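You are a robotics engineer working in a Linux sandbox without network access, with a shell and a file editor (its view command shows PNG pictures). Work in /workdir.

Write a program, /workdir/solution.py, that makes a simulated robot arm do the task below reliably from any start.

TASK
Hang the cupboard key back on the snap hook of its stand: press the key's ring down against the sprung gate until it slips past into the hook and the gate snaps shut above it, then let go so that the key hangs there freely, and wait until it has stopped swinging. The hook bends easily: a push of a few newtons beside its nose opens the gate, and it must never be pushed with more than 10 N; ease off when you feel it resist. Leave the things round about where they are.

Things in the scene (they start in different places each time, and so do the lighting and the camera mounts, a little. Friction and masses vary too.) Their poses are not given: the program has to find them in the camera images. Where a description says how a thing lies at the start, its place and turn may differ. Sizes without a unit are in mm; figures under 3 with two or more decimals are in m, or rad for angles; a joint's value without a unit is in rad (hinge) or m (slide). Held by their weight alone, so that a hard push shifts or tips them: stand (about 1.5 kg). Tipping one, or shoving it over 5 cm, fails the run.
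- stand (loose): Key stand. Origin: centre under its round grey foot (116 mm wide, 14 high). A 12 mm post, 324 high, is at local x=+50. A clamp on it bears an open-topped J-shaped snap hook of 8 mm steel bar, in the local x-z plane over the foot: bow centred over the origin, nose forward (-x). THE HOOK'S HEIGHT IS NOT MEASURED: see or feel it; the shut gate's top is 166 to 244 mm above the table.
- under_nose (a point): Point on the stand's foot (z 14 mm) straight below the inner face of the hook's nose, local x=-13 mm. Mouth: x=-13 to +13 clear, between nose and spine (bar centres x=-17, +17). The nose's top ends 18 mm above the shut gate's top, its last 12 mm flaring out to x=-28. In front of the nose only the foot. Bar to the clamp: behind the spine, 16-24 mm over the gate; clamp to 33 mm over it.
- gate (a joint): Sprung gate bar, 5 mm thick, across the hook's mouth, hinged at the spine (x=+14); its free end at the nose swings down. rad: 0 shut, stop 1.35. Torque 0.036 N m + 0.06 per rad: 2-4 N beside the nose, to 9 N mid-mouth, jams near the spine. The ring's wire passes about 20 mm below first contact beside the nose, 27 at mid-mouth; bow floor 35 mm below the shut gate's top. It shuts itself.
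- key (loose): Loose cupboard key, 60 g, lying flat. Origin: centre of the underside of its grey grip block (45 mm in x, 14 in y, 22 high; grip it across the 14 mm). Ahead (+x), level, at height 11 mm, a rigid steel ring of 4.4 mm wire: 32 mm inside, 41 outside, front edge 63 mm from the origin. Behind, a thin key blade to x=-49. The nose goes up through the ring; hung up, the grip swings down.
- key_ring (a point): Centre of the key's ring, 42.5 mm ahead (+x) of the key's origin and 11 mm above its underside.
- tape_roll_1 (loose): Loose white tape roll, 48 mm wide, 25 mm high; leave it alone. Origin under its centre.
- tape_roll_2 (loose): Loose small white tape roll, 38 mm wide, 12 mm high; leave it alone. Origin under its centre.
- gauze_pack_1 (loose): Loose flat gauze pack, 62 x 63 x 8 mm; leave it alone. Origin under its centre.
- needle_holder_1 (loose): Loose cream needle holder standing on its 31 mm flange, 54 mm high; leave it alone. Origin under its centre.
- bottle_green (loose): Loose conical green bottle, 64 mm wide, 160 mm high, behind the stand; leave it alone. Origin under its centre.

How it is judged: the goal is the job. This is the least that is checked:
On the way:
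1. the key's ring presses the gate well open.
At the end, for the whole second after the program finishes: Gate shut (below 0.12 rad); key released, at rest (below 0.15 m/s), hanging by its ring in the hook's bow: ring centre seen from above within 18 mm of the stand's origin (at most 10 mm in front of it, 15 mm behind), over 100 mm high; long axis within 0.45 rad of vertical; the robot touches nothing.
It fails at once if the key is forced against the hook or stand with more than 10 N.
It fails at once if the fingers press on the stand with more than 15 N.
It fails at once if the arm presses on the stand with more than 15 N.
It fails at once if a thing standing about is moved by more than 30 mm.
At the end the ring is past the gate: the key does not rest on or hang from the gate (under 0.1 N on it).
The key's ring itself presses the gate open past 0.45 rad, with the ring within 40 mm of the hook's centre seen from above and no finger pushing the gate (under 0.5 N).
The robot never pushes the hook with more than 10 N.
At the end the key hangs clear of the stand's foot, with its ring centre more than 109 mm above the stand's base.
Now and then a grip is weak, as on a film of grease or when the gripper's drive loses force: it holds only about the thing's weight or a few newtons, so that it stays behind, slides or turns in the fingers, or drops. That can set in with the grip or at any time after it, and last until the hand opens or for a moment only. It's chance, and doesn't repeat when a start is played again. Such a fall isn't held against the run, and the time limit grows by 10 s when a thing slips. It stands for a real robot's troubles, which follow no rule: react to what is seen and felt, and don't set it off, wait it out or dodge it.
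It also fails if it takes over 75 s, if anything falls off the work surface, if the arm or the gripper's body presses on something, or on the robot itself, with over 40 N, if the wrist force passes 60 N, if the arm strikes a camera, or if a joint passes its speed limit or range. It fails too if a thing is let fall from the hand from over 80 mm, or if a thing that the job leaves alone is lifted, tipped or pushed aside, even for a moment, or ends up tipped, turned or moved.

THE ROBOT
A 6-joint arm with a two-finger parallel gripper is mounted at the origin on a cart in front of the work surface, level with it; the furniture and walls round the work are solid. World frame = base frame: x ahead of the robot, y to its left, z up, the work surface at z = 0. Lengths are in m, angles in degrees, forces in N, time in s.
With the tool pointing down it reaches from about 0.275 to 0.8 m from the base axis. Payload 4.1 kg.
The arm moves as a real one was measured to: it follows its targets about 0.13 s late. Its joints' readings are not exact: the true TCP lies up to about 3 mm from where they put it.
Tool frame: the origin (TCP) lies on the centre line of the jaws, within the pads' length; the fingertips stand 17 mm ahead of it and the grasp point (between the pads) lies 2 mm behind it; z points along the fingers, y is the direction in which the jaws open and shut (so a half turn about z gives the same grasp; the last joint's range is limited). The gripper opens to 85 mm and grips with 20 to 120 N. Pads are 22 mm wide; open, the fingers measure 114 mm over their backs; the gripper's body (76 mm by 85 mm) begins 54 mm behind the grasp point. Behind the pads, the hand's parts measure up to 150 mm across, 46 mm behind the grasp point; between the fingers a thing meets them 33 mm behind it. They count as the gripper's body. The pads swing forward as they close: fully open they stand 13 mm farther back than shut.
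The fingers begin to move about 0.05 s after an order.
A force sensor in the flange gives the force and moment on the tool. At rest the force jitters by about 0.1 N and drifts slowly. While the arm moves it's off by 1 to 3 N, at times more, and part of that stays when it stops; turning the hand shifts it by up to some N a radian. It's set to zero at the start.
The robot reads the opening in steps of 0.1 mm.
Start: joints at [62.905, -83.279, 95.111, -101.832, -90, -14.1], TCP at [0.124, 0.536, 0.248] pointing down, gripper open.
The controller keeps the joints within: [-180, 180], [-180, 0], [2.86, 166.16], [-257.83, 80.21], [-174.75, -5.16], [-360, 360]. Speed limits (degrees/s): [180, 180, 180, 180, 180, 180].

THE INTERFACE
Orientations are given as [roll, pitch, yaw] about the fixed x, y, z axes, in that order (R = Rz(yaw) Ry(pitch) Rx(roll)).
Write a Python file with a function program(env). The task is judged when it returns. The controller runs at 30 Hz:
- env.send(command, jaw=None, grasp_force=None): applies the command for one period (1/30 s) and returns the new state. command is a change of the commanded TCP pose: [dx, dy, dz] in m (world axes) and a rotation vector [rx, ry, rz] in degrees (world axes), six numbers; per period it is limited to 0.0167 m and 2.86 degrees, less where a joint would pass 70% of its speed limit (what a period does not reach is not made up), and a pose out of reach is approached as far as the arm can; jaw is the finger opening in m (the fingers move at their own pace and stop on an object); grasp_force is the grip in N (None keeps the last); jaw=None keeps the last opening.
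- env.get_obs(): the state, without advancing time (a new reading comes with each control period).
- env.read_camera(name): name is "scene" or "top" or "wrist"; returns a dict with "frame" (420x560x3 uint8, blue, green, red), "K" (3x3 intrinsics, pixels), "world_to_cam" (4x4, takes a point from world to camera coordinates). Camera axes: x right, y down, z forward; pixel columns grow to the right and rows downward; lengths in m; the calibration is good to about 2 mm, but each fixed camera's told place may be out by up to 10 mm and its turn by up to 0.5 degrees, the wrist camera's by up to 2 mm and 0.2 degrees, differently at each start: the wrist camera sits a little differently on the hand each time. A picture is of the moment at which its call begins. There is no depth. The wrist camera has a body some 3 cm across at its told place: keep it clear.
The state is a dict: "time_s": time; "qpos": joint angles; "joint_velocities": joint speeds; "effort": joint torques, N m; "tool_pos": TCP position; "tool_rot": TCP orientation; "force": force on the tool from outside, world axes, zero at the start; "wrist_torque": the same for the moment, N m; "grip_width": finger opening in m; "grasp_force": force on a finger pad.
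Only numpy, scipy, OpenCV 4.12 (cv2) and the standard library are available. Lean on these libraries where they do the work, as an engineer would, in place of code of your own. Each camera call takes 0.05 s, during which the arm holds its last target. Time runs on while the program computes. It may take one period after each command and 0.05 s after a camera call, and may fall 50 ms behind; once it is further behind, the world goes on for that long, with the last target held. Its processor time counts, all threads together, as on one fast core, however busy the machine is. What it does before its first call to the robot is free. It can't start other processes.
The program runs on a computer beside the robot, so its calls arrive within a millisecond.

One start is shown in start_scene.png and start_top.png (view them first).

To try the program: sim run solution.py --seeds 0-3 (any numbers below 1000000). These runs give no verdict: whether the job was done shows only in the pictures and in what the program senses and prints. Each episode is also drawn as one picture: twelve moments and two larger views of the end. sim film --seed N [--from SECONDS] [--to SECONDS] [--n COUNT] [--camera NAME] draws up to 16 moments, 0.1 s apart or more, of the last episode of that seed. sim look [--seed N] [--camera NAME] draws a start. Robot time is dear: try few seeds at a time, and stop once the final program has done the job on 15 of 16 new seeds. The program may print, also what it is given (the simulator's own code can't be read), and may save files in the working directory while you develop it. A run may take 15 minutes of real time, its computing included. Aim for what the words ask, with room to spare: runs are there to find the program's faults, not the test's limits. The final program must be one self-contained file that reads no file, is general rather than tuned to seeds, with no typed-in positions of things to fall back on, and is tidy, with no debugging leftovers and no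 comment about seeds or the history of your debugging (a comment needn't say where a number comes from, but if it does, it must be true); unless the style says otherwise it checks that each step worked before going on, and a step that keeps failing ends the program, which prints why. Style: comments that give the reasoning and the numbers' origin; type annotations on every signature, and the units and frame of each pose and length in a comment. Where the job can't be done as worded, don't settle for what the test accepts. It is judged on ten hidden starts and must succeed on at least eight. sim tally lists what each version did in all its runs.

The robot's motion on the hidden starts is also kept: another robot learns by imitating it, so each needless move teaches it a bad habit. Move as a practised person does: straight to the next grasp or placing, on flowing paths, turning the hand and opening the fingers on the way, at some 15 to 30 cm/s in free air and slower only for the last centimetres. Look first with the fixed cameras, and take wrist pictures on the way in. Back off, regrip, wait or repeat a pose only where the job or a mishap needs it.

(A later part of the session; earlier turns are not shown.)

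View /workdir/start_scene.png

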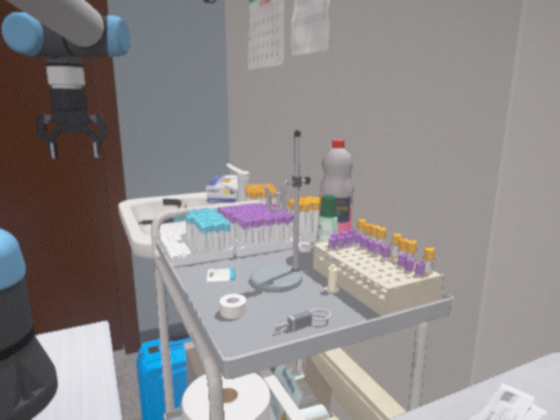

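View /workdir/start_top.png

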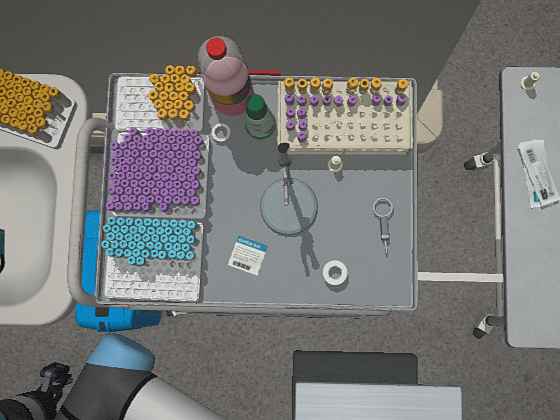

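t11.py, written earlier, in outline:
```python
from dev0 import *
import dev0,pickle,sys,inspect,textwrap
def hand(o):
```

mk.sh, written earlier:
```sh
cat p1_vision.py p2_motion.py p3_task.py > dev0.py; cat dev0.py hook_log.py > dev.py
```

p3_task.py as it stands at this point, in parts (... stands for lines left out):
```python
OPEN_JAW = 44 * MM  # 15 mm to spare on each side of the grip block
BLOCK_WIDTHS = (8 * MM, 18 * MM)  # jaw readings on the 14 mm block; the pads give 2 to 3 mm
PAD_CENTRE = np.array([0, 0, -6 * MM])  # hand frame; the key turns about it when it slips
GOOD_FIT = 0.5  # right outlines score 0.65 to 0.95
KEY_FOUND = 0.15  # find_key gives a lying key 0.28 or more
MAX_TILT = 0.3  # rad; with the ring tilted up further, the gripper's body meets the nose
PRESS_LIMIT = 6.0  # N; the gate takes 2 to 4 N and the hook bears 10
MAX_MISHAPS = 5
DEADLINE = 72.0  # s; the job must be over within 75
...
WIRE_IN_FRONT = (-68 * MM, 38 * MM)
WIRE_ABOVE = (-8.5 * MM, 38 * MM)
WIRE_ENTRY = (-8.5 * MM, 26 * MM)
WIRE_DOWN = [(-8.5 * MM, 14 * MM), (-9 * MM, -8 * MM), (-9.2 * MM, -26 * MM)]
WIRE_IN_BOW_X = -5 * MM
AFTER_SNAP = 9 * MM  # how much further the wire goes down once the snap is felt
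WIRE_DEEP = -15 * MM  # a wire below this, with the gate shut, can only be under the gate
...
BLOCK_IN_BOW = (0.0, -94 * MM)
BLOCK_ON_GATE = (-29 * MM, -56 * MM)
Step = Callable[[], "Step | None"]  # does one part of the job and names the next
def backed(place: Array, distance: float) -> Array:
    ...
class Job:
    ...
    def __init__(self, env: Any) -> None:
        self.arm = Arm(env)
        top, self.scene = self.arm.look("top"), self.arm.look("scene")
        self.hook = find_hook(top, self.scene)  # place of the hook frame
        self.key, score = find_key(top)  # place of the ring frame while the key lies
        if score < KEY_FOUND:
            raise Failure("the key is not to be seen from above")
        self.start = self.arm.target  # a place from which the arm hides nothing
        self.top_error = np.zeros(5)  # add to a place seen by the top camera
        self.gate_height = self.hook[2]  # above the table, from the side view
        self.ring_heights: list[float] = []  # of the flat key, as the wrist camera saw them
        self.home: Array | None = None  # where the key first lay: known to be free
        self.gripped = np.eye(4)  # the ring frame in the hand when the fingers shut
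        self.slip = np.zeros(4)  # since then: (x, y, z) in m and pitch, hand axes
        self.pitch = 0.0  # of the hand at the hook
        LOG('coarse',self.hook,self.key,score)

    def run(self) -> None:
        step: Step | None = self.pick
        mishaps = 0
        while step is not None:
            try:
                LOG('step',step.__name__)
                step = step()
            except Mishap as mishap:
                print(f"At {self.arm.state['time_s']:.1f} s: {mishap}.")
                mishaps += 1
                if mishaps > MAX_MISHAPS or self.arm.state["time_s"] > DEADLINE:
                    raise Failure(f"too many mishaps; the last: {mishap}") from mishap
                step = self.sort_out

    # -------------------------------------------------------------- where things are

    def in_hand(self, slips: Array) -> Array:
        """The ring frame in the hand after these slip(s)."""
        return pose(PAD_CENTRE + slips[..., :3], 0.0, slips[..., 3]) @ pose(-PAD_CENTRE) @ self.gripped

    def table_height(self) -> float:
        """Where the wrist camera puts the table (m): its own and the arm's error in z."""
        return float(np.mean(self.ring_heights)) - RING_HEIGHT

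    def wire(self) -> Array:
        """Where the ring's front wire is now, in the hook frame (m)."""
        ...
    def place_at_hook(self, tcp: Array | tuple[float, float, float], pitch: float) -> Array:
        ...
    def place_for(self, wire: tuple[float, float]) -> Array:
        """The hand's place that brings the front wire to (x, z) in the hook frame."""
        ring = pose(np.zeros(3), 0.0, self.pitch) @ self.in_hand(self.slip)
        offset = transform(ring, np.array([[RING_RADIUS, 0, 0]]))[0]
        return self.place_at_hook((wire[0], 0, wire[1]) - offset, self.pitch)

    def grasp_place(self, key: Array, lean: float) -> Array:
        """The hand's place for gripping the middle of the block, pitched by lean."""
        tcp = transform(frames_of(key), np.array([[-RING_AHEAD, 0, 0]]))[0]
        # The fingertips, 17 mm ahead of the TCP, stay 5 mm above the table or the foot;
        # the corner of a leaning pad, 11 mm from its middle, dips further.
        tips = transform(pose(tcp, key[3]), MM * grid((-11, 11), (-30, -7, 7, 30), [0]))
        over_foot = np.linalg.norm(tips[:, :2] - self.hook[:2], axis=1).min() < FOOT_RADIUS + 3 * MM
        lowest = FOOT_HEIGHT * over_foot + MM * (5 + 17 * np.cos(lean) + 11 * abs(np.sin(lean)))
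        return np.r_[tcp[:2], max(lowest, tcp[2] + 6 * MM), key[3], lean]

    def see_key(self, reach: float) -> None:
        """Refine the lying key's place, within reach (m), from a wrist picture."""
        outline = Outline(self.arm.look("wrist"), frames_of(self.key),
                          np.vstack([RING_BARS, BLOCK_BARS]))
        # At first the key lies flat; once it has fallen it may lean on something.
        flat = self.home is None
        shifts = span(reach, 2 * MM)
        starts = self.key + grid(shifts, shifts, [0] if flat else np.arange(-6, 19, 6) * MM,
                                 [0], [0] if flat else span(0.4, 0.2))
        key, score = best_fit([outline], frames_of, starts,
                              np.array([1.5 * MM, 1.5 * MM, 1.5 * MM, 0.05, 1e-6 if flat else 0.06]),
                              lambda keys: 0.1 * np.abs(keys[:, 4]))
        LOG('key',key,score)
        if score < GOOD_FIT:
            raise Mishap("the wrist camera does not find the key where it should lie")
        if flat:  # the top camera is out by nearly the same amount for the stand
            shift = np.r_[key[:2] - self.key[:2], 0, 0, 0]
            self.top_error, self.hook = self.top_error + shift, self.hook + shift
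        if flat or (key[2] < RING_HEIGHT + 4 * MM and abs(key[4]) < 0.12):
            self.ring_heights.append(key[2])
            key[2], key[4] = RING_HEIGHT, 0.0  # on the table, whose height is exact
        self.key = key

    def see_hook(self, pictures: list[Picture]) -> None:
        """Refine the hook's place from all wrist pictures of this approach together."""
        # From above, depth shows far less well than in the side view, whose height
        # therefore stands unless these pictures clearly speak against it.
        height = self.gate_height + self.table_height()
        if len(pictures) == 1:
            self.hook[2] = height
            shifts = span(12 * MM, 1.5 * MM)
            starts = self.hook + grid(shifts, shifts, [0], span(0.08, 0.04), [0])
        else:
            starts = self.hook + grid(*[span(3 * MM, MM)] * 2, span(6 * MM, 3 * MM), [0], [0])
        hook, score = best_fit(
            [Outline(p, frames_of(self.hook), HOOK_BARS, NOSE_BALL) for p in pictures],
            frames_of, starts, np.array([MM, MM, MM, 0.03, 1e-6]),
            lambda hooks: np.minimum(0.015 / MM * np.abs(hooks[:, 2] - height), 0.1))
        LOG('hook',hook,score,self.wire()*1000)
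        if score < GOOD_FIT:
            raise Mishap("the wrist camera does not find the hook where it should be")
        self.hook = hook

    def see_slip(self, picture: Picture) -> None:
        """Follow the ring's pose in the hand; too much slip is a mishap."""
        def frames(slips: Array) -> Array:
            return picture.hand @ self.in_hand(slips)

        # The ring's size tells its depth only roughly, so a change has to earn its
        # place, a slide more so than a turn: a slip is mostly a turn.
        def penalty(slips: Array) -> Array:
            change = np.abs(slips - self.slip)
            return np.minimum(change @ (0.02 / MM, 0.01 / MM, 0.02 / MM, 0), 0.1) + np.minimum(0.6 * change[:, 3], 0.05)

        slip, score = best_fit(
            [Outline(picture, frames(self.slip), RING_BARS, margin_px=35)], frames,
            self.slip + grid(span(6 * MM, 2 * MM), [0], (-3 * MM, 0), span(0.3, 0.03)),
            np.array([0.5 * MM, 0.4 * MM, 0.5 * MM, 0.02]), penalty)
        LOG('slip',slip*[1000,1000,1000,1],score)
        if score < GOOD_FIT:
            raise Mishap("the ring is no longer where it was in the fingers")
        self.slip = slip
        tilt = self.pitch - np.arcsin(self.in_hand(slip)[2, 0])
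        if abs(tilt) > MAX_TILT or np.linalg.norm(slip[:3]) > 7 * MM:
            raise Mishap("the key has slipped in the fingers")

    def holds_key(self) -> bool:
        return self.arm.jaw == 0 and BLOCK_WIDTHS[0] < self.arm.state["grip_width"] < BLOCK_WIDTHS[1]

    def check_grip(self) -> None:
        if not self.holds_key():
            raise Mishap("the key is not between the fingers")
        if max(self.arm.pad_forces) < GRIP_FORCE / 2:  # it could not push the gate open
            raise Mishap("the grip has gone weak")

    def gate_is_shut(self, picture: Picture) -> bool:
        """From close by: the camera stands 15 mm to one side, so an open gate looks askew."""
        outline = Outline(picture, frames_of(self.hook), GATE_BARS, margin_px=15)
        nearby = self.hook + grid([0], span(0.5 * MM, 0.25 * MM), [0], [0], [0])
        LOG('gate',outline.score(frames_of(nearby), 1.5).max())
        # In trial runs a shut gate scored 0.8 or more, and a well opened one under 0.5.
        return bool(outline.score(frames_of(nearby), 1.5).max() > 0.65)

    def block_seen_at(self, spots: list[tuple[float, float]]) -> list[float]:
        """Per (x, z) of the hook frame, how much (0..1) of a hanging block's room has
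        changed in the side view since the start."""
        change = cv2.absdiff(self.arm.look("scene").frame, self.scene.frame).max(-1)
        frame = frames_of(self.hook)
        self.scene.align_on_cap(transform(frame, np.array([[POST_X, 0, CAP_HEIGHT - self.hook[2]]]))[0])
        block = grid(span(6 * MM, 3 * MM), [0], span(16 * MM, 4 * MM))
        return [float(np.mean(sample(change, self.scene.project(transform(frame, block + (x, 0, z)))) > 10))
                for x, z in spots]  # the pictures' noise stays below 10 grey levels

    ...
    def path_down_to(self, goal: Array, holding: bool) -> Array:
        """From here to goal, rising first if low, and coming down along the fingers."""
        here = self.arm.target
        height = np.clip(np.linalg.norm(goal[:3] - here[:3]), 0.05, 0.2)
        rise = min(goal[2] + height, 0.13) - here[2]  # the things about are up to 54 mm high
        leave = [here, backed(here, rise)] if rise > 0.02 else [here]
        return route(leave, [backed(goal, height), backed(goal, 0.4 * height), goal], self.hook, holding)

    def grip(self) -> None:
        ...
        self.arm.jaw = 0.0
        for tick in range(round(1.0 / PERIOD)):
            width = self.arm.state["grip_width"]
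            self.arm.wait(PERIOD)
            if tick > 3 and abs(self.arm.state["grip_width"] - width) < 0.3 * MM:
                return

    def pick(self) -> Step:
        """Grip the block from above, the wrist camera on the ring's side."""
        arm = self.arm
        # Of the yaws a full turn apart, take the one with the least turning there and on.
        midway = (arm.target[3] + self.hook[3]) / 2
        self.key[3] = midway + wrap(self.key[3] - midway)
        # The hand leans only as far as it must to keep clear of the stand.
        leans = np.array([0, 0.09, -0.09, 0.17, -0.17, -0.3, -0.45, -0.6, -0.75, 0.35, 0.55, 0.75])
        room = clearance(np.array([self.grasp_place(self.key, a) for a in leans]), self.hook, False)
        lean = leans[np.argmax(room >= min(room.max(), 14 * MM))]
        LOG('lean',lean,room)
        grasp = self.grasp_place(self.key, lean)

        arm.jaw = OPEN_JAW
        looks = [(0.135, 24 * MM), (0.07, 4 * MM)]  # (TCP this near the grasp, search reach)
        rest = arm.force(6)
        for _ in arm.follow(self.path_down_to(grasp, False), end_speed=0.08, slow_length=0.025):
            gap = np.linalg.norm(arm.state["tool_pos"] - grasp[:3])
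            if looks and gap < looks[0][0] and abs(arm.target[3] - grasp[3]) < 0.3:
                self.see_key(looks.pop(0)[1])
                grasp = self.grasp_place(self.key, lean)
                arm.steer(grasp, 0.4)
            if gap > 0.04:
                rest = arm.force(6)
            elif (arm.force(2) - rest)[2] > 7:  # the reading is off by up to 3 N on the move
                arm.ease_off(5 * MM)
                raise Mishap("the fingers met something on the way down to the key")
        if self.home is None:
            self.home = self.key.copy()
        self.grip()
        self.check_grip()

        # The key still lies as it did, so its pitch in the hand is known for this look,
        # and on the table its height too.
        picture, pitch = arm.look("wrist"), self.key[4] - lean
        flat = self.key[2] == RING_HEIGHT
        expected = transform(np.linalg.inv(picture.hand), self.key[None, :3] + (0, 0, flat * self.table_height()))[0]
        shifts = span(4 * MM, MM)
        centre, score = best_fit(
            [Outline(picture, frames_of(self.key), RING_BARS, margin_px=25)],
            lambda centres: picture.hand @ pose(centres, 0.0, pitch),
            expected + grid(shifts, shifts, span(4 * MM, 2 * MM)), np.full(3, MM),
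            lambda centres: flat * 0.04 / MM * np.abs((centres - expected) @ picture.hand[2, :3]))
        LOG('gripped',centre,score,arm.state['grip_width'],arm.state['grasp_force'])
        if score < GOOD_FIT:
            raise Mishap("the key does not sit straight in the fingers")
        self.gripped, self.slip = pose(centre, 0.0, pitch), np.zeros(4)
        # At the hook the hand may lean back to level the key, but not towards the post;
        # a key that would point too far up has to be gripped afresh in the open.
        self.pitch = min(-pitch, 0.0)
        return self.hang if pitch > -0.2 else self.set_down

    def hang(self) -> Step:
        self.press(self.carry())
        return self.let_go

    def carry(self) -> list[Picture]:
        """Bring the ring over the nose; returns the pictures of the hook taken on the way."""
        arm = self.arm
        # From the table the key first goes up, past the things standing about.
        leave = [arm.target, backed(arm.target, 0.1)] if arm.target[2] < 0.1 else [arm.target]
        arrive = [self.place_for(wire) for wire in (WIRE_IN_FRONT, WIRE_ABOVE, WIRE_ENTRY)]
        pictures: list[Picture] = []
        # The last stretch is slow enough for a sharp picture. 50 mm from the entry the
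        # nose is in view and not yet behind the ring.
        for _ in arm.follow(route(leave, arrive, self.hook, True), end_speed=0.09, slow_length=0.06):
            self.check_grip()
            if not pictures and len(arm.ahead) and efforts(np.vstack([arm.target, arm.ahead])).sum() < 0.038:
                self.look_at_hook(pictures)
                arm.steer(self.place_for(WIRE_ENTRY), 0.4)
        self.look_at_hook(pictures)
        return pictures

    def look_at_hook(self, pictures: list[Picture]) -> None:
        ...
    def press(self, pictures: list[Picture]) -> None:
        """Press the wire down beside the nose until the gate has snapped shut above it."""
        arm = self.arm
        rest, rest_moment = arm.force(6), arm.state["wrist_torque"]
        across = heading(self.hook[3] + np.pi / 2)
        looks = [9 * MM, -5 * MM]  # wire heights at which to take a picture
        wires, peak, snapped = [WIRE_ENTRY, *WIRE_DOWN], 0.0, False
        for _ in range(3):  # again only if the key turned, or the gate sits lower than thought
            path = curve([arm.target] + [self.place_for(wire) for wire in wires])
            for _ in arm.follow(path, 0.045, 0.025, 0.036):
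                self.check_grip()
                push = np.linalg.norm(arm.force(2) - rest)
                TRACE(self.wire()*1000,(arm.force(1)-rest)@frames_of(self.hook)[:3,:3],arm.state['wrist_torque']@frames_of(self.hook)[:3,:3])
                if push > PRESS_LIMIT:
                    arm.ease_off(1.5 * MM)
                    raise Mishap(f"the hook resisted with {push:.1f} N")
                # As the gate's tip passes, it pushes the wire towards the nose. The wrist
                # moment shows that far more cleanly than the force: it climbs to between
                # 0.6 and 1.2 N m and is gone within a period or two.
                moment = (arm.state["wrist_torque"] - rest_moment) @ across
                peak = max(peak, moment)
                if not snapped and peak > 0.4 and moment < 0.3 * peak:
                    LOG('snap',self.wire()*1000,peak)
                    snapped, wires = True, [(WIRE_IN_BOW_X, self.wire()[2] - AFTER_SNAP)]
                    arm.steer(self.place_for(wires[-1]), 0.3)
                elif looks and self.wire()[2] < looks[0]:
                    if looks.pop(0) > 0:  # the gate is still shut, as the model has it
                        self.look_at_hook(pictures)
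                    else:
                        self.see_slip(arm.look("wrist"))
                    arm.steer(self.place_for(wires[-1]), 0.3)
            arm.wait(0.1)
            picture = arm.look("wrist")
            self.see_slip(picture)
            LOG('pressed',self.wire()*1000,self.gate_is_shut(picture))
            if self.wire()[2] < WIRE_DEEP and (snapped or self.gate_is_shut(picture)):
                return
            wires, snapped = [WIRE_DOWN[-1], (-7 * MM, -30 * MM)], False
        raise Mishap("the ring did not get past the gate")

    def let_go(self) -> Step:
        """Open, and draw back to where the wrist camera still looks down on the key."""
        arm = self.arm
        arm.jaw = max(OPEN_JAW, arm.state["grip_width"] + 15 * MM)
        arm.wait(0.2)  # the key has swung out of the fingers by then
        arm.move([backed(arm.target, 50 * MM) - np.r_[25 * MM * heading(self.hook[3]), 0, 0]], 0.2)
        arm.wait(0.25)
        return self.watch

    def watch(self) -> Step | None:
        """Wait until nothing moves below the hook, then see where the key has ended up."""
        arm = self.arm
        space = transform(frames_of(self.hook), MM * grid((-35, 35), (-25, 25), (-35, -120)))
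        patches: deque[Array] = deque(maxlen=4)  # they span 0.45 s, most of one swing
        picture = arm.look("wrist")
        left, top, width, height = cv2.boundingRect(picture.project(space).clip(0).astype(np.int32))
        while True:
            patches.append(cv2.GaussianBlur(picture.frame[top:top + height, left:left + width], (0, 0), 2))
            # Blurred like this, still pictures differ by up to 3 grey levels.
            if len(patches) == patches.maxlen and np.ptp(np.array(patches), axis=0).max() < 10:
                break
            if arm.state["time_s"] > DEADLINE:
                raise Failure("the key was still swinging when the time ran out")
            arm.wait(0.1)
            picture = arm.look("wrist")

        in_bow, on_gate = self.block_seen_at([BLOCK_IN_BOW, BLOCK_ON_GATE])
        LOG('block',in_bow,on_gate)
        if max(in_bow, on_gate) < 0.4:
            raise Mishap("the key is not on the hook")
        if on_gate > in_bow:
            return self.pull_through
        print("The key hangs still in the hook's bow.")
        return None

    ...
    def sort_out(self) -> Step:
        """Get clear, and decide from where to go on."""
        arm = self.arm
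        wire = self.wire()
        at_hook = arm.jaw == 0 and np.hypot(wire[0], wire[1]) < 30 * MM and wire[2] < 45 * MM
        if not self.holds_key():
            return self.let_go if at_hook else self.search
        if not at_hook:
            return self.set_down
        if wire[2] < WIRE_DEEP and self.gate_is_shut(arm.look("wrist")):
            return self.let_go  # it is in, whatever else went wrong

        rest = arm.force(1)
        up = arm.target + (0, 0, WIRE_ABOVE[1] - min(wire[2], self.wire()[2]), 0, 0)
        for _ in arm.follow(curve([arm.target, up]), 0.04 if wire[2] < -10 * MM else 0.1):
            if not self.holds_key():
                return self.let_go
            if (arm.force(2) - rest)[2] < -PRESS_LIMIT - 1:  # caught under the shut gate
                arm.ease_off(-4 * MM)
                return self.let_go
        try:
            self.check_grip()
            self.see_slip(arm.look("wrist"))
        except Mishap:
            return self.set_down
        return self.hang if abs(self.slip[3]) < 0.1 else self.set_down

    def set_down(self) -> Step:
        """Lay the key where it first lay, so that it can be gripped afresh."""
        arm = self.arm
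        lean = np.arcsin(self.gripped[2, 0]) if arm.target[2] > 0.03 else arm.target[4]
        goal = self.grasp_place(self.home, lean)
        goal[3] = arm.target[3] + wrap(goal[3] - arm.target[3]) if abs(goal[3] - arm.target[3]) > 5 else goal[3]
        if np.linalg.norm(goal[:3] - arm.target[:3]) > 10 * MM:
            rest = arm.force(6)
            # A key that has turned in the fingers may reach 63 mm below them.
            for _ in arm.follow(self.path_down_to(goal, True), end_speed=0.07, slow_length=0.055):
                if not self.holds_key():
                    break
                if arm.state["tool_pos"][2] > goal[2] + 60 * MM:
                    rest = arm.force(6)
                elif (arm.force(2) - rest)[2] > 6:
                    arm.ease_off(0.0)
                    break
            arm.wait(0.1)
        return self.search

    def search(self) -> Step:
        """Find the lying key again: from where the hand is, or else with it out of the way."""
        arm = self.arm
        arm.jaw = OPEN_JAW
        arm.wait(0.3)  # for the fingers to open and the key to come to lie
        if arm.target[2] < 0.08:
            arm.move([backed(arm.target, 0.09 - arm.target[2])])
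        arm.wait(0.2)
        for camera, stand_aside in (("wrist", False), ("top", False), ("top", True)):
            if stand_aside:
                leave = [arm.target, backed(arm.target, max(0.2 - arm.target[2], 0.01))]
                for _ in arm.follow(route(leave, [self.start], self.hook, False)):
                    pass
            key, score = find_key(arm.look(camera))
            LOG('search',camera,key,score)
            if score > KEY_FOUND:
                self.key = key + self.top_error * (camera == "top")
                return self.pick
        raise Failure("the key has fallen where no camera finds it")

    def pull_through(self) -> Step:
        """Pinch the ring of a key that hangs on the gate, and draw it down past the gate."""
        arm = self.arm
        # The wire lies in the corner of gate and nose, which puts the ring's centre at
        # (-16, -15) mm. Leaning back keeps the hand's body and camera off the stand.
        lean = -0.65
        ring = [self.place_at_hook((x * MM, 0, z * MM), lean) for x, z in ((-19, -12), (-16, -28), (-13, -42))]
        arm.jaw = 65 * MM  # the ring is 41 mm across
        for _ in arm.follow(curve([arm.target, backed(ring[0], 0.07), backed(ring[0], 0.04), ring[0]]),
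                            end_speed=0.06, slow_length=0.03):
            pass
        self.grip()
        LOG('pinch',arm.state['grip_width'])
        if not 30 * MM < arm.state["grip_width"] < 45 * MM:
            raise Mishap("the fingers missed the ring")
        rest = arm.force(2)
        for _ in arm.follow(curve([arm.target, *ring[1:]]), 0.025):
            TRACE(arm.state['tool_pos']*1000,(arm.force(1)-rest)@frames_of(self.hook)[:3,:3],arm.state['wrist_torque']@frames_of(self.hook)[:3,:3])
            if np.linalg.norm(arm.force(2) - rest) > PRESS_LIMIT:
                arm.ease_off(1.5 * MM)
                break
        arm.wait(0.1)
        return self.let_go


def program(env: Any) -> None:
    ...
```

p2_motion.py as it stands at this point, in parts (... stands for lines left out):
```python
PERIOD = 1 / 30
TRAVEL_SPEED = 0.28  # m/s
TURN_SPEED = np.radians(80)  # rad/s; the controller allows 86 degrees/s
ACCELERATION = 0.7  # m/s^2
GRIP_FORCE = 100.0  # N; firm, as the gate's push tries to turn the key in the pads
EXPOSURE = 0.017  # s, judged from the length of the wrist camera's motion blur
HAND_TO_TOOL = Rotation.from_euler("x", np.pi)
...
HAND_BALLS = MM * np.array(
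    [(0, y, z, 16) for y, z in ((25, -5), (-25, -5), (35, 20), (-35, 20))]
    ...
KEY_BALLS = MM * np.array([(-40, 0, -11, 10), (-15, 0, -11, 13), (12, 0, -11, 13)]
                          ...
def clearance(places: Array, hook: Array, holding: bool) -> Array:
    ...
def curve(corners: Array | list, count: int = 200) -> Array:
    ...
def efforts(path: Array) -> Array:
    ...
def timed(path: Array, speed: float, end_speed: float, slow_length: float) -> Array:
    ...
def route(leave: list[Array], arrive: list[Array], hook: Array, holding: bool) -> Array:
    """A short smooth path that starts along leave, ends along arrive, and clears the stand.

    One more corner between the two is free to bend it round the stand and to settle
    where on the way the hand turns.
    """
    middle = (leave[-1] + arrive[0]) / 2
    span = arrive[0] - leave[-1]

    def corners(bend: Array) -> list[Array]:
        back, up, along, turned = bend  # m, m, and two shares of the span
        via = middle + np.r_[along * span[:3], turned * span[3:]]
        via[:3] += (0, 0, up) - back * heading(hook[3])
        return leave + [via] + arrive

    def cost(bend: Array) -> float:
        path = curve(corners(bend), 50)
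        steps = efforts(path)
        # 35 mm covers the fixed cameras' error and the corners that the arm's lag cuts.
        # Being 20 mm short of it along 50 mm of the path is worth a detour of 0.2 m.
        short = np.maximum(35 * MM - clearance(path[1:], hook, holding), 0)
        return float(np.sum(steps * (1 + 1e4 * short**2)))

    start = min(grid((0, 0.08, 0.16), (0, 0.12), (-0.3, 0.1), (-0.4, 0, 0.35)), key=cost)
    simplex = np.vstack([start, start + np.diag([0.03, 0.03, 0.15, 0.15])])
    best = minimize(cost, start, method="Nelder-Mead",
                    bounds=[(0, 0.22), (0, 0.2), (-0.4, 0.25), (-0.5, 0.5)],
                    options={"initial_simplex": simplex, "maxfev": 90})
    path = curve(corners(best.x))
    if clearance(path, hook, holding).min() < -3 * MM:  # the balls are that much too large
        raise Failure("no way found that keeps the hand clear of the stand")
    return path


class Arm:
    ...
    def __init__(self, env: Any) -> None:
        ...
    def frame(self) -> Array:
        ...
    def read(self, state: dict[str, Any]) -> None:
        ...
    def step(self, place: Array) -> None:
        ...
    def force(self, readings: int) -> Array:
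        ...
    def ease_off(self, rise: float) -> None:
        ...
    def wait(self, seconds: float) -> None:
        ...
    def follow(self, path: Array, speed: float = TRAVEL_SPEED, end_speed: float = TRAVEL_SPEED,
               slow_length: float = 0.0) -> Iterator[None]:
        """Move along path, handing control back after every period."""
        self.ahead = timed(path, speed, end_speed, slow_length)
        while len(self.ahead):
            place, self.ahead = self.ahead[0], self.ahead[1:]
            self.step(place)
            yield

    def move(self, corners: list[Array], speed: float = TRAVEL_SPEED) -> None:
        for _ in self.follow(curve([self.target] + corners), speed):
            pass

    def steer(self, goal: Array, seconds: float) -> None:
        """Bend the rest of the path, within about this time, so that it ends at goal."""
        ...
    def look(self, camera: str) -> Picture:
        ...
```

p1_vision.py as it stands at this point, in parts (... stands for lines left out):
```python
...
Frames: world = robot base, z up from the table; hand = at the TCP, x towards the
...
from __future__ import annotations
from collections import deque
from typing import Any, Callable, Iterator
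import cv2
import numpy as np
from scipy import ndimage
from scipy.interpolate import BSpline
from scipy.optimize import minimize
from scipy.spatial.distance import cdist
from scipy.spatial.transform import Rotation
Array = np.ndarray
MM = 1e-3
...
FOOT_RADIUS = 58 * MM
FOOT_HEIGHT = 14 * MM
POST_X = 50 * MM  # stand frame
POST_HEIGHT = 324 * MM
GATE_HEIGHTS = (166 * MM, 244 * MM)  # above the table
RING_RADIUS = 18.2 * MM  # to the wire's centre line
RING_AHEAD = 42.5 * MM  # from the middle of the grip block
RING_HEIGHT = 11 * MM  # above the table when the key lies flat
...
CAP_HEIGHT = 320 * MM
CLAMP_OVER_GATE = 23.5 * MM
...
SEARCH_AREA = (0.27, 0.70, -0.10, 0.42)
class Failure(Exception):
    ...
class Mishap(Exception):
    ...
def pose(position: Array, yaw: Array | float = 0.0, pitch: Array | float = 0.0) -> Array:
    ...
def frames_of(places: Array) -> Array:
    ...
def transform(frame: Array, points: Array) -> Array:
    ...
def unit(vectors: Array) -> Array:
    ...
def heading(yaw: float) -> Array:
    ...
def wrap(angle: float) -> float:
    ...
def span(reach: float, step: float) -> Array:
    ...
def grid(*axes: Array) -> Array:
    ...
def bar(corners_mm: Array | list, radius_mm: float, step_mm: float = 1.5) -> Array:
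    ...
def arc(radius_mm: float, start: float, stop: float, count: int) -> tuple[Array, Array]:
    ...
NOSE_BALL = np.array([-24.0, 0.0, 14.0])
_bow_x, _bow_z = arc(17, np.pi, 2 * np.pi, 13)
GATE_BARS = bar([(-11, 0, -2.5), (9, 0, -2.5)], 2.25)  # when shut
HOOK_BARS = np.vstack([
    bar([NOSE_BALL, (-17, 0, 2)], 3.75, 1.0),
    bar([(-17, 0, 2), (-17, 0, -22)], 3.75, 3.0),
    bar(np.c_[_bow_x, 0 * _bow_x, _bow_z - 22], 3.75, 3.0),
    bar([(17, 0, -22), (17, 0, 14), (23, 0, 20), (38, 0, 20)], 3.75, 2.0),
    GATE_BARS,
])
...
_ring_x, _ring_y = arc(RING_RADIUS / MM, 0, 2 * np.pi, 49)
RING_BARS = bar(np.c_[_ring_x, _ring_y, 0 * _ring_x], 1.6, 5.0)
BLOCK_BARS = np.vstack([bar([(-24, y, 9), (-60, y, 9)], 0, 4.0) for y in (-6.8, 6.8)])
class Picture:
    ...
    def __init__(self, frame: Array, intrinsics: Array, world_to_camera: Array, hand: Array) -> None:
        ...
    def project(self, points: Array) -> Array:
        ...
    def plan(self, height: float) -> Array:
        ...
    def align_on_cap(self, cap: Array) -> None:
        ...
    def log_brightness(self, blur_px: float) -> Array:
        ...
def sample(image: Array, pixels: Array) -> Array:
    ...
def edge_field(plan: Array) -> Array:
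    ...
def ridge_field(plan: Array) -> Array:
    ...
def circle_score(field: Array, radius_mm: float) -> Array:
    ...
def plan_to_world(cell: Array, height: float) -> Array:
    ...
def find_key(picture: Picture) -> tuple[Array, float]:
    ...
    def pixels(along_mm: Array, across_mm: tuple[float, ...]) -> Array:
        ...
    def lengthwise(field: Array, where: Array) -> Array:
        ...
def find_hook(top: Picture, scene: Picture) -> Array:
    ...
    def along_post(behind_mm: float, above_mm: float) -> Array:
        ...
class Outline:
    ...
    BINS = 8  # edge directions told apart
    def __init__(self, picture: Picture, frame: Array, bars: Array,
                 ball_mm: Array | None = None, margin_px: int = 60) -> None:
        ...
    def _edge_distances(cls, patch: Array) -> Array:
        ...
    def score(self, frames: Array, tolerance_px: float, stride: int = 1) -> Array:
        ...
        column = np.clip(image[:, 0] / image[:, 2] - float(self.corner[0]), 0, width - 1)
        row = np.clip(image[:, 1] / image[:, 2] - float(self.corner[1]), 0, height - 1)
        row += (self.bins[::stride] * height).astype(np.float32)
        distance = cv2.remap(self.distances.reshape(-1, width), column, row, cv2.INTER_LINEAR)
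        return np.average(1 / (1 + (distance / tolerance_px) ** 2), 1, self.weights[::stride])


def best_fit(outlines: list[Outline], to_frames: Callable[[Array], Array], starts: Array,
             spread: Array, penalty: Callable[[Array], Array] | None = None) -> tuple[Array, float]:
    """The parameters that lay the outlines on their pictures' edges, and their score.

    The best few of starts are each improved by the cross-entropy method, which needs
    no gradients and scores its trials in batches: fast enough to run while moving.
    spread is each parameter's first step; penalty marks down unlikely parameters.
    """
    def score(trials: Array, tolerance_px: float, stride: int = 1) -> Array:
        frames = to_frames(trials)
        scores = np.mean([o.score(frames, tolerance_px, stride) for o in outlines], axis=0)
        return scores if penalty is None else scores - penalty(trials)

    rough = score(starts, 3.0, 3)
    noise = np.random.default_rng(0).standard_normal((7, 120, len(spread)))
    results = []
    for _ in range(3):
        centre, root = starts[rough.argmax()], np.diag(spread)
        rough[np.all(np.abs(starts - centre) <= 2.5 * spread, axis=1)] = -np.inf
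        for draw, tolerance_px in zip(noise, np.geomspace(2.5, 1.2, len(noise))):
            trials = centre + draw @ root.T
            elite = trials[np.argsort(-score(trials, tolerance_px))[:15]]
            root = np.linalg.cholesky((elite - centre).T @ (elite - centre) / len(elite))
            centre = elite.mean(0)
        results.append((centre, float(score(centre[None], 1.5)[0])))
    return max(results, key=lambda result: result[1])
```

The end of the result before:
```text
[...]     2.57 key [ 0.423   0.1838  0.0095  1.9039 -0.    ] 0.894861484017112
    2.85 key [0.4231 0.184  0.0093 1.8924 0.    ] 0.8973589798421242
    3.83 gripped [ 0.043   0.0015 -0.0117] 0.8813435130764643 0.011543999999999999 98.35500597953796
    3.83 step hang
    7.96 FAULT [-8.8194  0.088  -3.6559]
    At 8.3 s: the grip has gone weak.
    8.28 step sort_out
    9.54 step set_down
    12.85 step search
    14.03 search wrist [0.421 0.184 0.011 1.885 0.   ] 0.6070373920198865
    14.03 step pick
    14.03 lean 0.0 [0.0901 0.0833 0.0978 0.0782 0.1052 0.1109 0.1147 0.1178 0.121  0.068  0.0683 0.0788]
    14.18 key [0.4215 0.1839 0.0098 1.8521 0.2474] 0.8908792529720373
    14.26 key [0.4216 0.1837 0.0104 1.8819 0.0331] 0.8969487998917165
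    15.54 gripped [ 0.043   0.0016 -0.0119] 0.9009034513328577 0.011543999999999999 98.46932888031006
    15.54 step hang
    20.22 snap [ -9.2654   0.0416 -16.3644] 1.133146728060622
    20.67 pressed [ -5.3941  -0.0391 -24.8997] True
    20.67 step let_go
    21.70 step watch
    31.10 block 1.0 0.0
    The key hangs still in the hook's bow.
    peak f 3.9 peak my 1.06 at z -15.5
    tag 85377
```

```bash
cd /workdir; sim film --seed 13 --from 5.8 --to 14.8 --n 16 --camera scene; sim film --seed 14 --from 7.4 --to 14 --n 16 --camera scene; ls -t pics | head -8
```

```text
picture: /workdir/pics/part_2_13.png
picture: /workdir/pics/part_3_14.png
part_3_14.png
part_2_13.png
film_49_15.png
film_48_14.png
film_47_13.png
film_46_12.png
film_45_9.png
film_45_8.png
```

View /workdir/pics/part_2_13.png

View /workdir/pics/part_3_14.png

View /workdir/pics/film_49_15.png

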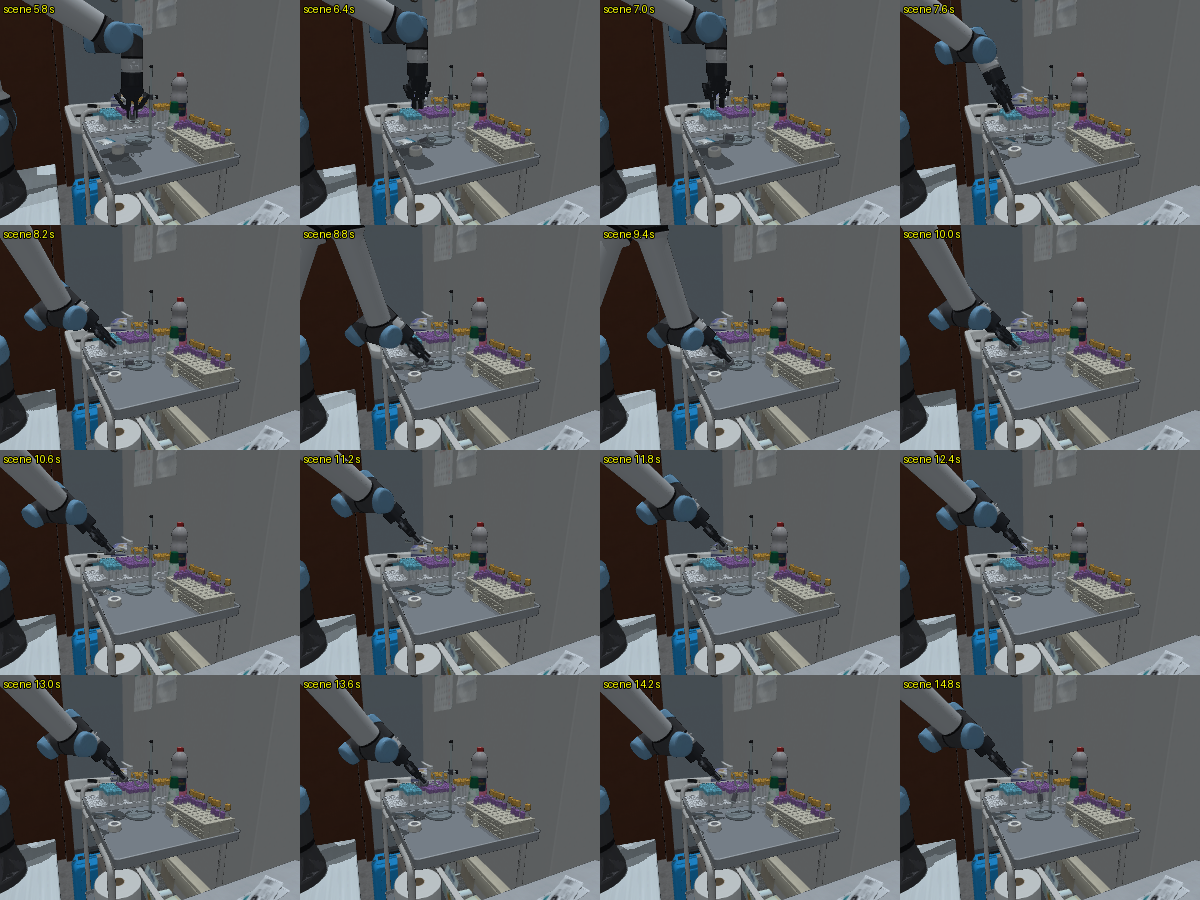

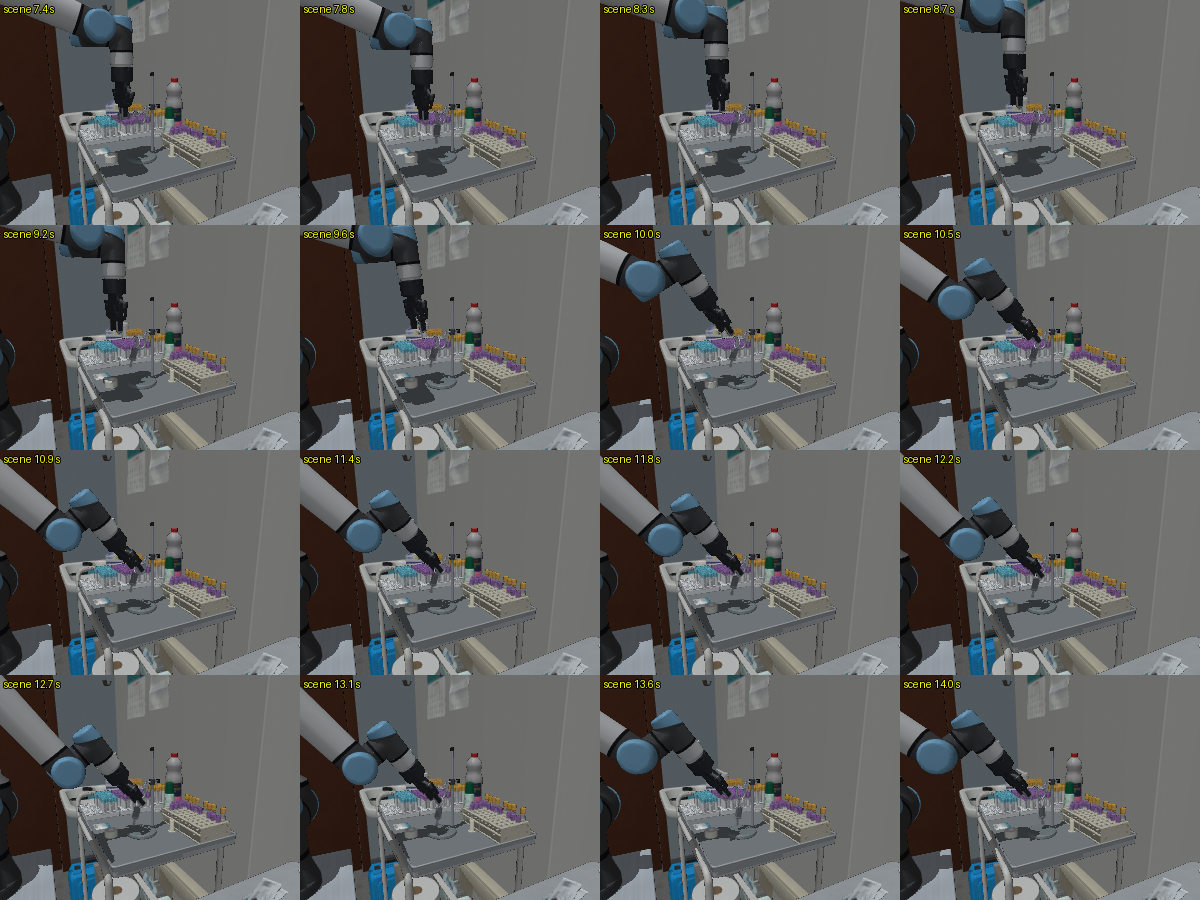

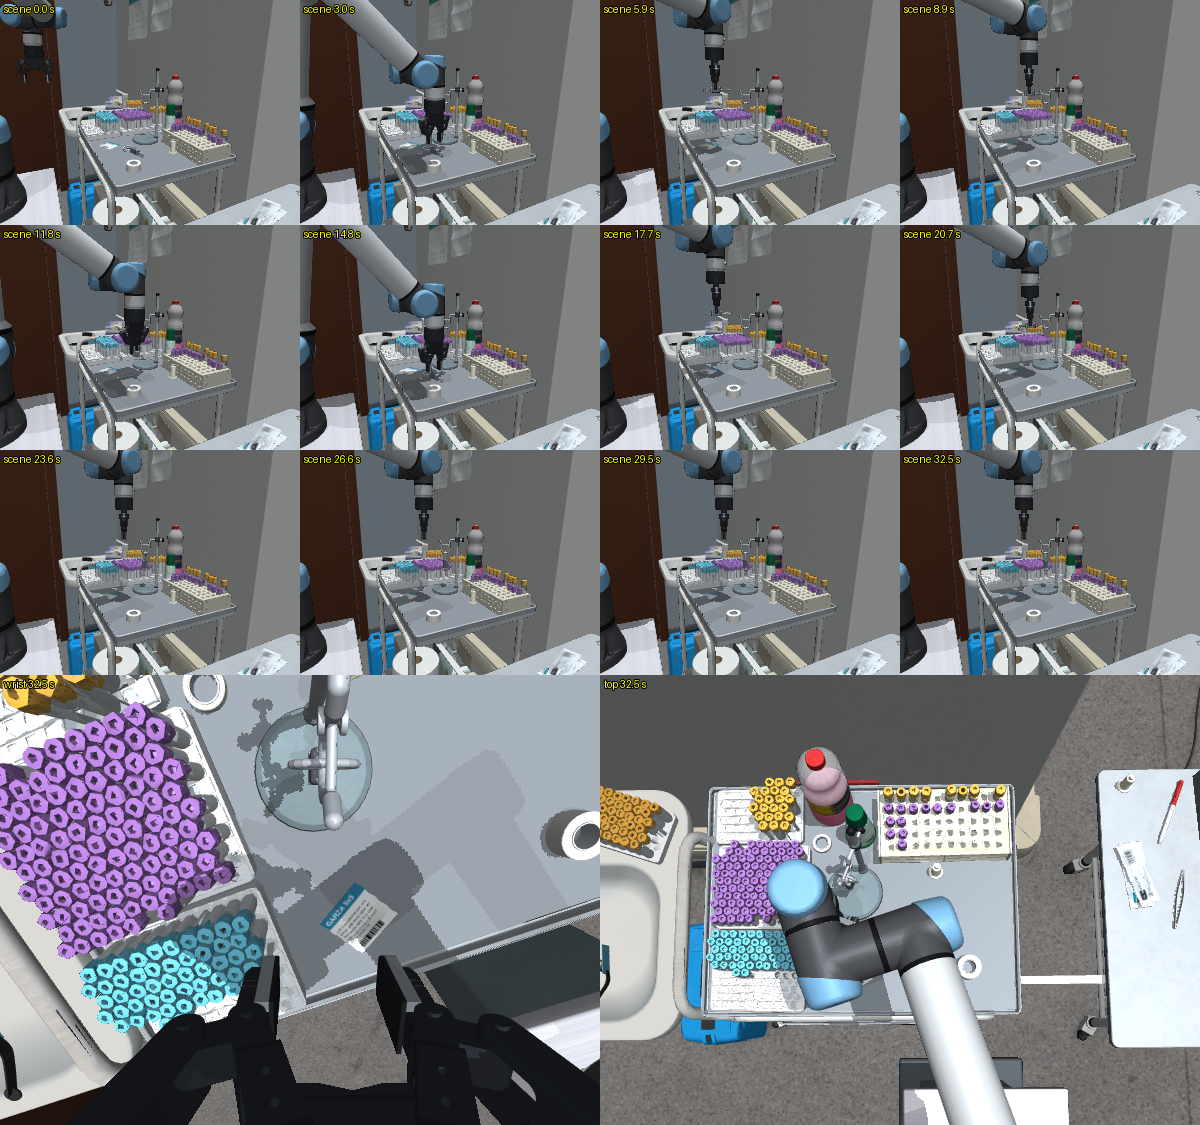

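```bash
cd /workdir; python3 - <<'E'
s=open('p3_task.py').read()
def rep(a,b):
    global s
    assert a in s,a
    s=s.replace(a,b)
def between(a,b,new):
    global s
    i=s.index(a);j=s.index(b,i);s=s[:i]+new+s[j:]
rep('''        self.home: Array | None = None  # where the key first lay: known to be free
''','''        self.home: Array | None = None  # a place where the key has lain: known to be free
''')
rep('''        self.pitch = 0.0  # of the hand at the hook
''','''        self.level = 0.0  # the hand's pitch at which the gripped key is level
''')
rep('''    def table_height(self)''','''    def hanging_pitch(self) -> float:
        """At the hook the hand may lean back to level the key, but not towards the post."""
        return min(self.level, 0.0)

    def table_height(self)''')
rep("ring = pose(np.zeros(3), 0.0, self.pitch) @","ring = pose(np.zeros(3), 0.0, self.hanging_pitch()) @")
rep("- offset, self.pitch)","- offset, self.hanging_pitch())")
rep("tilt = self.pitch -","tilt = self.hanging_pitch() -")
between("        tips = transform(","    def see_key",'''        tips = transform(pose(tcp, key[3]), MM * grid((-11, 11), (-30, -7, 7, 30), [0]))
        from_stand = np.linalg.norm(tips[:, :2] - self.hook[:2], axis=1).min()
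        floor = FOOT_HEIGHT if from_stand < FOOT_RADIUS + 3 * MM else 0.0
        lowest = floor + MM * (5 + 17 * np.cos(lean) + 11 * abs(np.sin(lean)))
        return np.r_[tcp[:2], max(lowest, tcp[2] + 11 * MM), key[3], lean]

''')
between("        # At first the key lies flat","        LOG('key'",'''        # At first the key lies flat. Once it has fallen it may lean on something, though
        # a tilt must be well attested: the ring looks much the same tilted either way.
        flat = self.home is None
        heights, tilts = ([0], [0]) if flat else (np.arange(-6, 19, 6) * MM, span(0.4, 0.2))
        shifts = span(reach, 2 * MM)
        key, score = best_fit(
            [outline], frames_of, self.key + grid(shifts, shifts, heights, [0], tilts),
            np.array([1.5 * MM, 1.5 * MM, 1.5 * MM, 0.05, FIXED if flat else 0.06]),
            lambda keys: 0.2 * np.abs(keys[:, 4]))
''')
rep('''            self.ring_heights.append(key[2])
''','')
rep('''self.hook + shift
''','''self.hook + shift
            self.ring_heights.append(key[2])
''')
rep("span(12 * MM, 1.5 * MM)","span(15 * MM, 1.5 * MM)")
rep("0.03, 1e-6]","0.03, FIXED]")
rep('''            return np.minimum(change @ (0.02 / MM, 0.01 / MM, 0.02 / MM, 0), 0.1) + np.minimum(0.6 * change[:, 3], 0.05)
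''','''            slide = change[:, :3] @ (0.02, 0.01, 0.02) / MM
            return np.minimum(slide, 0.1) + np.minimum(0.6 * change[:, 3], 0.05)
''')
between("    def holds_key","    def gate_is_shut",'''    def holds_key(self) -> bool:
        narrowest, widest = BLOCK_WIDTHS
        return self.arm.jaw == 0 and narrowest < self.arm.state["grip_width"] < widest

    def grip_is_weak(self) -> bool:
        """Whether the pads have had less than half their force for a quarter of a second."""
        return max(self.arm.pad_forces) < GRIP_FORCE / 2

    def check_grip(self) -> None:
        if not self.holds_key():
            raise Mishap("the key is not between the fingers")
        if self.grip_is_weak():  # the gate would turn the key instead of opening
            raise Mishap("the grip has gone weak")

''')
rep("a shut gate scored 0.8 or more","a shut gate scored about 0.8")
between('        """Per (x, z) of the hook frame','    # ------','''        """Per (x, z) of the hook frame (m), the share of a hanging block's room there that
        has changed in the side view since the start."""
        change = cv2.absdiff(self.arm.look("scene").frame, self.scene.frame).max(-1)
        frame = frames_of(self.hook)
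        cap = np.array([[POST_X, 0, CAP_HEIGHT - self.gate_height]])
        self.scene.align_on_cap(transform(frame, cap)[0])
        block = grid(span(6 * MM, 3 * MM), [0], span(16 * MM, 4 * MM))
        pixels = [self.scene.project(transform(frame, block + (x, 0, z))) for x, z in spots]
        return [float(np.mean(sample(change, p) > 10)) for p in pixels]  # 10 grey levels: over noise

''')
rep('''        return route(leave, [backed(goal, height), backed(goal, 0.4 * height), goal], self.hook, holding)
''','''        arrive = [backed(goal, height), backed(goal, 0.4 * height), goal]
        return route(leave, arrive, self.hook, holding)
''')
between("        # The hand leans only as far","        LOG('lean'",'''        lean = self.choose_lean()
''')
rep("        LOG('lean',lean,room)\n","")
rep('''    def pick(self)''','''    def choose_lean(self) -> float:
        """The hand leans only as far as it must to keep clear of the stand."""
        # Leaning further than 0.17 rad over the ring is the last resort: a key gripped
        # like that points too far up to be hung, and has to be moved and gripped again.
        for leans in ((0, 0.09, -0.09, 0.17, -0.17, -0.3, -0.45, -0.6, -0.75), (0.35, 0.55, 0.75)):
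            places = np.array([self.grasp_place(self.key, lean) for lean in leans])
            room = clearance(places, self.hook, False)
            LOG('room',room)
            if room.max() > 2 * MM:
                return leans[np.argmax(room >= min(room.max(), 14 * MM))]
        raise Failure("the key lies where the hand cannot get at it for the stand")

    def pick(self)''')
between("        if self.home is None:\n            self.home = self.key.copy()","        LOG('gripped'",'''        flat = self.key[2] == RING_HEIGHT
        if self.home is None or (flat and lean == 0):
            self.home = self.key.copy()
        self.level = lean - self.key[4]
        self.grip()
        if self.holds_key() and self.grip_is_weak():  # nothing has moved yet: grip afresh
            arm.jaw = OPEN_JAW
            arm.wait(0.1)
            self.grip()
        self.check_grip()
        self.see_gripped(flat)
        if self.level < 0.2:
            return self.hang
        if np.linalg.norm(self.key[:2] - self.home[:2]) < 20 * MM:
            raise Failure("the key cannot be gripped in a way that allows hanging it")
        return self.set_down

    def see_gripped(self, flat: bool) -> None:
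        """Measure the ring's pose in the hand before the key is lifted.

        It still lies as it did, so its pitch is known, and if it lies flat its height too.
        """
        picture = self.arm.look("wrist")
        lying = self.key[:3] + (0, 0, self.table_height() if flat else 0)
        expected = transform(np.linalg.inv(picture.hand), lying[None])[0]
        shifts = span(4 * MM, MM)
        centre, score = best_fit(
            [Outline(picture, frames_of(self.key), RING_BARS, margin_px=25)],
            lambda centres: picture.hand @ pose(centres, 0.0, -self.level),
            expected + grid(shifts, shifts, span(4 * MM, 2 * MM)), np.full(3, MM),
            lambda centres: flat * 0.04 / MM * np.abs((centres - expected) @ picture.hand[2, :3]))
''')
between("        self.gripped, self.slip = pose(centre","    def hang(","        self.gripped, self.slip = pose(centre, 0.0, -self.level), np.zeros(4)\n\n")
between("        # The last stretch is slow","                self.look_at_hook(pictures)\n                arm.steer(self.place_for(WIRE_ENTRY)",'''        # The last stretch is slow enough for a sharp picture. With 38 mm of it to go (and
        # the arm 12 mm behind) the nose is in view and not yet hidden by the ring.
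        for _ in arm.follow(route(leave, arrive, self.hook, True), end_speed=0.09, slow_length=0.06):
            self.check_grip()
            if not pictures and efforts(np.vstack([arm.target, arm.ahead])).sum() < 38 * MM:
''')
rep("[9 * MM, -5 * MM]","[9 * MM, -4 * MM, -11 * MM]")
rep("0.6 and 1.2 N m","0.7 and 1.2 N m")
rep('''        arm.move([backed(arm.target, 50 * MM) - np.r_[25 * MM * heading(self.hook[3]), 0, 0]], 0.2)
''','''        away = np.r_[-25 * MM * heading(self.hook[3]), 0, 0]
        arm.travel(curve([arm.target, backed(arm.target, 50 * MM) + away]))
''')
rep('''        left, top, width, height = cv2.boundingRect(picture.project(space).clip(0).astype(np.int32))
        while True:
            patches.append(cv2.GaussianBlur(picture.frame[top:top + height, left:left + width], (0, 0), 2))
''','''        u, v, width, height = cv2.boundingRect(picture.project(space).clip(0).astype(np.int32))
        while True:
            patches.append(cv2.GaussianBlur(picture.frame[v:v + height, u:u + width], (0, 0), 2))
''')
between("        rest = arm.force(1)\n        up =","            if not self.holds_key():\n                return self.let_go\n            if (arm",'''        # Lift the ring off the nose, with 30 mm to spare in case the key has drooped.
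        rest = arm.force(1)
        up = arm.target + (0, 0, WIRE_ABOVE[1] + 30 * MM - wire[2], 0, 0)
        for _ in arm.follow(curve([arm.target, up]), 0.04 if wire[2] < -10 * MM else 0.12):
''')
rep('''            if (arm.force(2) - rest)[2] < -PRESS_LIMIT - 1:  # caught under the shut gate
''','''            if (arm.force(2) - rest)[2] < -PRESS_LIMIT:  # caught under the shut gate
''')
between('        """Lay the key where it first lay','            rest = arm.force(6)\n            # A key','''        """Lay the key where it has lain before, so that it can be gripped afresh."""
        arm = self.arm
        goal = self.grasp_place(self.home, self.level)
        if np.linalg.norm(goal[:3] - arm.target[:3]) > 10 * MM:
''')
between("        if arm.target[2] < 0.08:","    def pull_through",'''        if arm.target[2] < 0.1:
            arm.travel(curve([arm.target, backed(arm.target, 0.105 - arm.target[2])]))
        arm.wait(0.2)
        key, score = self.look_for_key()
        if score < KEY_FOUND:
            leave = [arm.target, backed(arm.target, max(0.2 - arm.target[2], 0.01))]
            arm.travel(route(leave, [self.start], self.hook, False))
            key, score = self.look_for_key()
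        if score < KEY_FOUND:
            raise Failure("the key has fallen where no camera finds it")
        self.key = key
        return self.pick

    def look_for_key(self) -> tuple[Array, float]:
        """The better find of the wrist camera's and the top camera's, with its score."""
        near, near_score = find_key(self.arm.look("wrist"))
        far, far_score = find_key(self.arm.look("top"))
        LOG('search',near,near_score,far,far_score)
        return (near, near_score) if near_score > far_score else (far + self.top_error, far_score)

''')
between("        # The wire lies in the corner","        self.grip()\n        LOG('pinch'",'''        # The wire lies in the corner of gate and nose, which puts the ring's centre at
        # (x, z) = (-16, -15) mm in the hook frame. The TCP goes 3 mm short of that, and
        # leaning back by 0.65 rad keeps the hand's body and camera off the stand.
        pinch, *down = [self.place_at_hook((x * MM, 0, z * MM), -0.65)
                        for x, z in ((-19, -12), (-16, -28), (-13, -42))]
        arm.jaw = 65 * MM  # the ring is 41 mm across
        arm.travel(curve([arm.target, backed(pinch, 0.07), backed(pinch, 0.04), pinch]), 0.06, 0.03)
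''')
rep("*ring[1:]","*down")
rep('''        at_hook = arm.jaw == 0 and np.hypot''','''        at_hook = arm.jaw == 0 and np.hypot''')
rep('''            raise Mishap("the fingers missed the ring")''','''            print("The fingers missed the ring.")
            return self.let_go''')
rep('''            try:
                LOG('step',step.__name__)''','''            if self.arm.state["time_s"] > DEADLINE:
                raise Failure("the time ran out")
            try:
                LOG('step',step.__name__)''')
rep(''' or self.arm.state["time_s"] > DEADLINE:
                    raise Failure(f"too''',''':
                    raise Failure(f"too''')
# a missed or stalled pull must count as a mishap
rep('''            print("The fingers missed the ring.")
            return self.let_go''','''            return self.let_go  # missed: look again''')
rep('''        if on_gate > in_bow:
            return self.pull_through''','''        if on_gate > in_bow:
            self.count("the key hangs on the gate")
            return self.pull_through''')
between("    def run(self)","    # ------",'''    def run(self) -> None:
        step: Step | None = self.pick
        while step is not None:
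            if self.arm.state["time_s"] > DEADLINE:
                raise Failure("the time ran out")
            try:
                LOG('step',step.__name__)
                step = step()
            except Mishap as mishap:
                self.count(str(mishap))
                step = self.sort_out

    def count(self, mishap: str) -> None:
        print(f"At {self.arm.state['time_s']:.1f} s: {mishap}.")
        self.mishaps += 1
        if self.mishaps > MAX_MISHAPS:
            raise Failure(f"too many mishaps; the last: {mishap}")

''')
rep("        LOG('coarse'","        self.mishaps = 0\n        LOG('coarse'")
open('p3_task.py','w').write(s)

s=open('p2_motion.py').read()
between("    def move(self","    def steer",'''    def travel(self, path: Array, end_speed: float = TRAVEL_SPEED, slow_length: float = 0.0) -> None:
        """Move along path without looking up."""
        for _ in self.follow(path, TRAVEL_SPEED, end_speed, slow_length):
            pass

''')
rep("    span = arrive[0] - leave[-1]","    leg = arrive[0] - leave[-1]");rep("along * span[:3], turned * span[3:]","along * leg[:3], turned * leg[3:]");rep("shares of the span","shares of the leg")
rep("  # the balls are that much too large","  # the balls err on the large side")
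open('p2_motion.py','w').write(s)
s=open('p1_vision.py').read()
rep("def best_fit(","FIXED = 1e-6  # as a spread for best_fit: leaves that parameter as it is\n\n\ndef best_fit(")
open('p1_vision.py','w').write(s)
E
sh mk.sh
cat > t14.py <<'E'
from t11 import *
import glob,os
R=pickle.load(open('d/R.pkl','rb'));S=[]
for (h,k),f in zip(R,sorted(glob.glob('d/s_*.pkl'),key=os.path.getmtime)):
    c=pickle.load(open(f,'rb'))['top'];p=Picture(c['frame'].copy(),c['K'],c['world_to_cam'],None)
    m=np.zeros(p.frame.shape[:2],np.uint8);a,b=p.project(np.array([k[:3],k[:3]-.08*heading(k[3])])).astype(int);cv2.line(m,tuple(a),tuple(b),255,34)
    p.frame=cv2.inpaint(p.frame,m,3,cv2.INPAINT_TELEA);S.append(find_key(p)[1]*100)
print(np.array(S))
S=[]
for f in glob.glob('d/r_*.pkl'):
    try: W=pics(pickle.load(open(f,'rb')))
    except Exception: continue
    if len(W)>45: S.append((find_key(W[0])[1]*100,find_key(W[38])[1]*100))
print(np.array(S).T)
E
python3 t14.py
cat > fin.sh <<'E'
sh mk.sh; grep -vE '^\s*(LOG|TRACE)\(' dev0.py > solution.py
E
sh fin.sh; awk 'length>102{print FILENAME":"FNR": "length}' solution.py; wc -l solution.py
```

```text
[32.9 13.4 17.4 22.7 33.5 13.  24.5 17.3 16.7 18.3 14.9 17.8 21.9 28.2 32.5 21.3 14.2 22.6 26.8 21.5 16.  18.  19.1 11.8 32.3 15.3 17.5 27.3 26.  17.6]
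[[23.3 38.8 52.5 47.3 35.8 43.1 36.5 38.  31.1 53.3 33.5 62.7 34.7]
 [19.  21.4 22.2 14.4 24.   9.7 25.8 16.1 20.  17.2 16.7 13.  15.2]]
solution.py:678: 103
1098 solution.py
```

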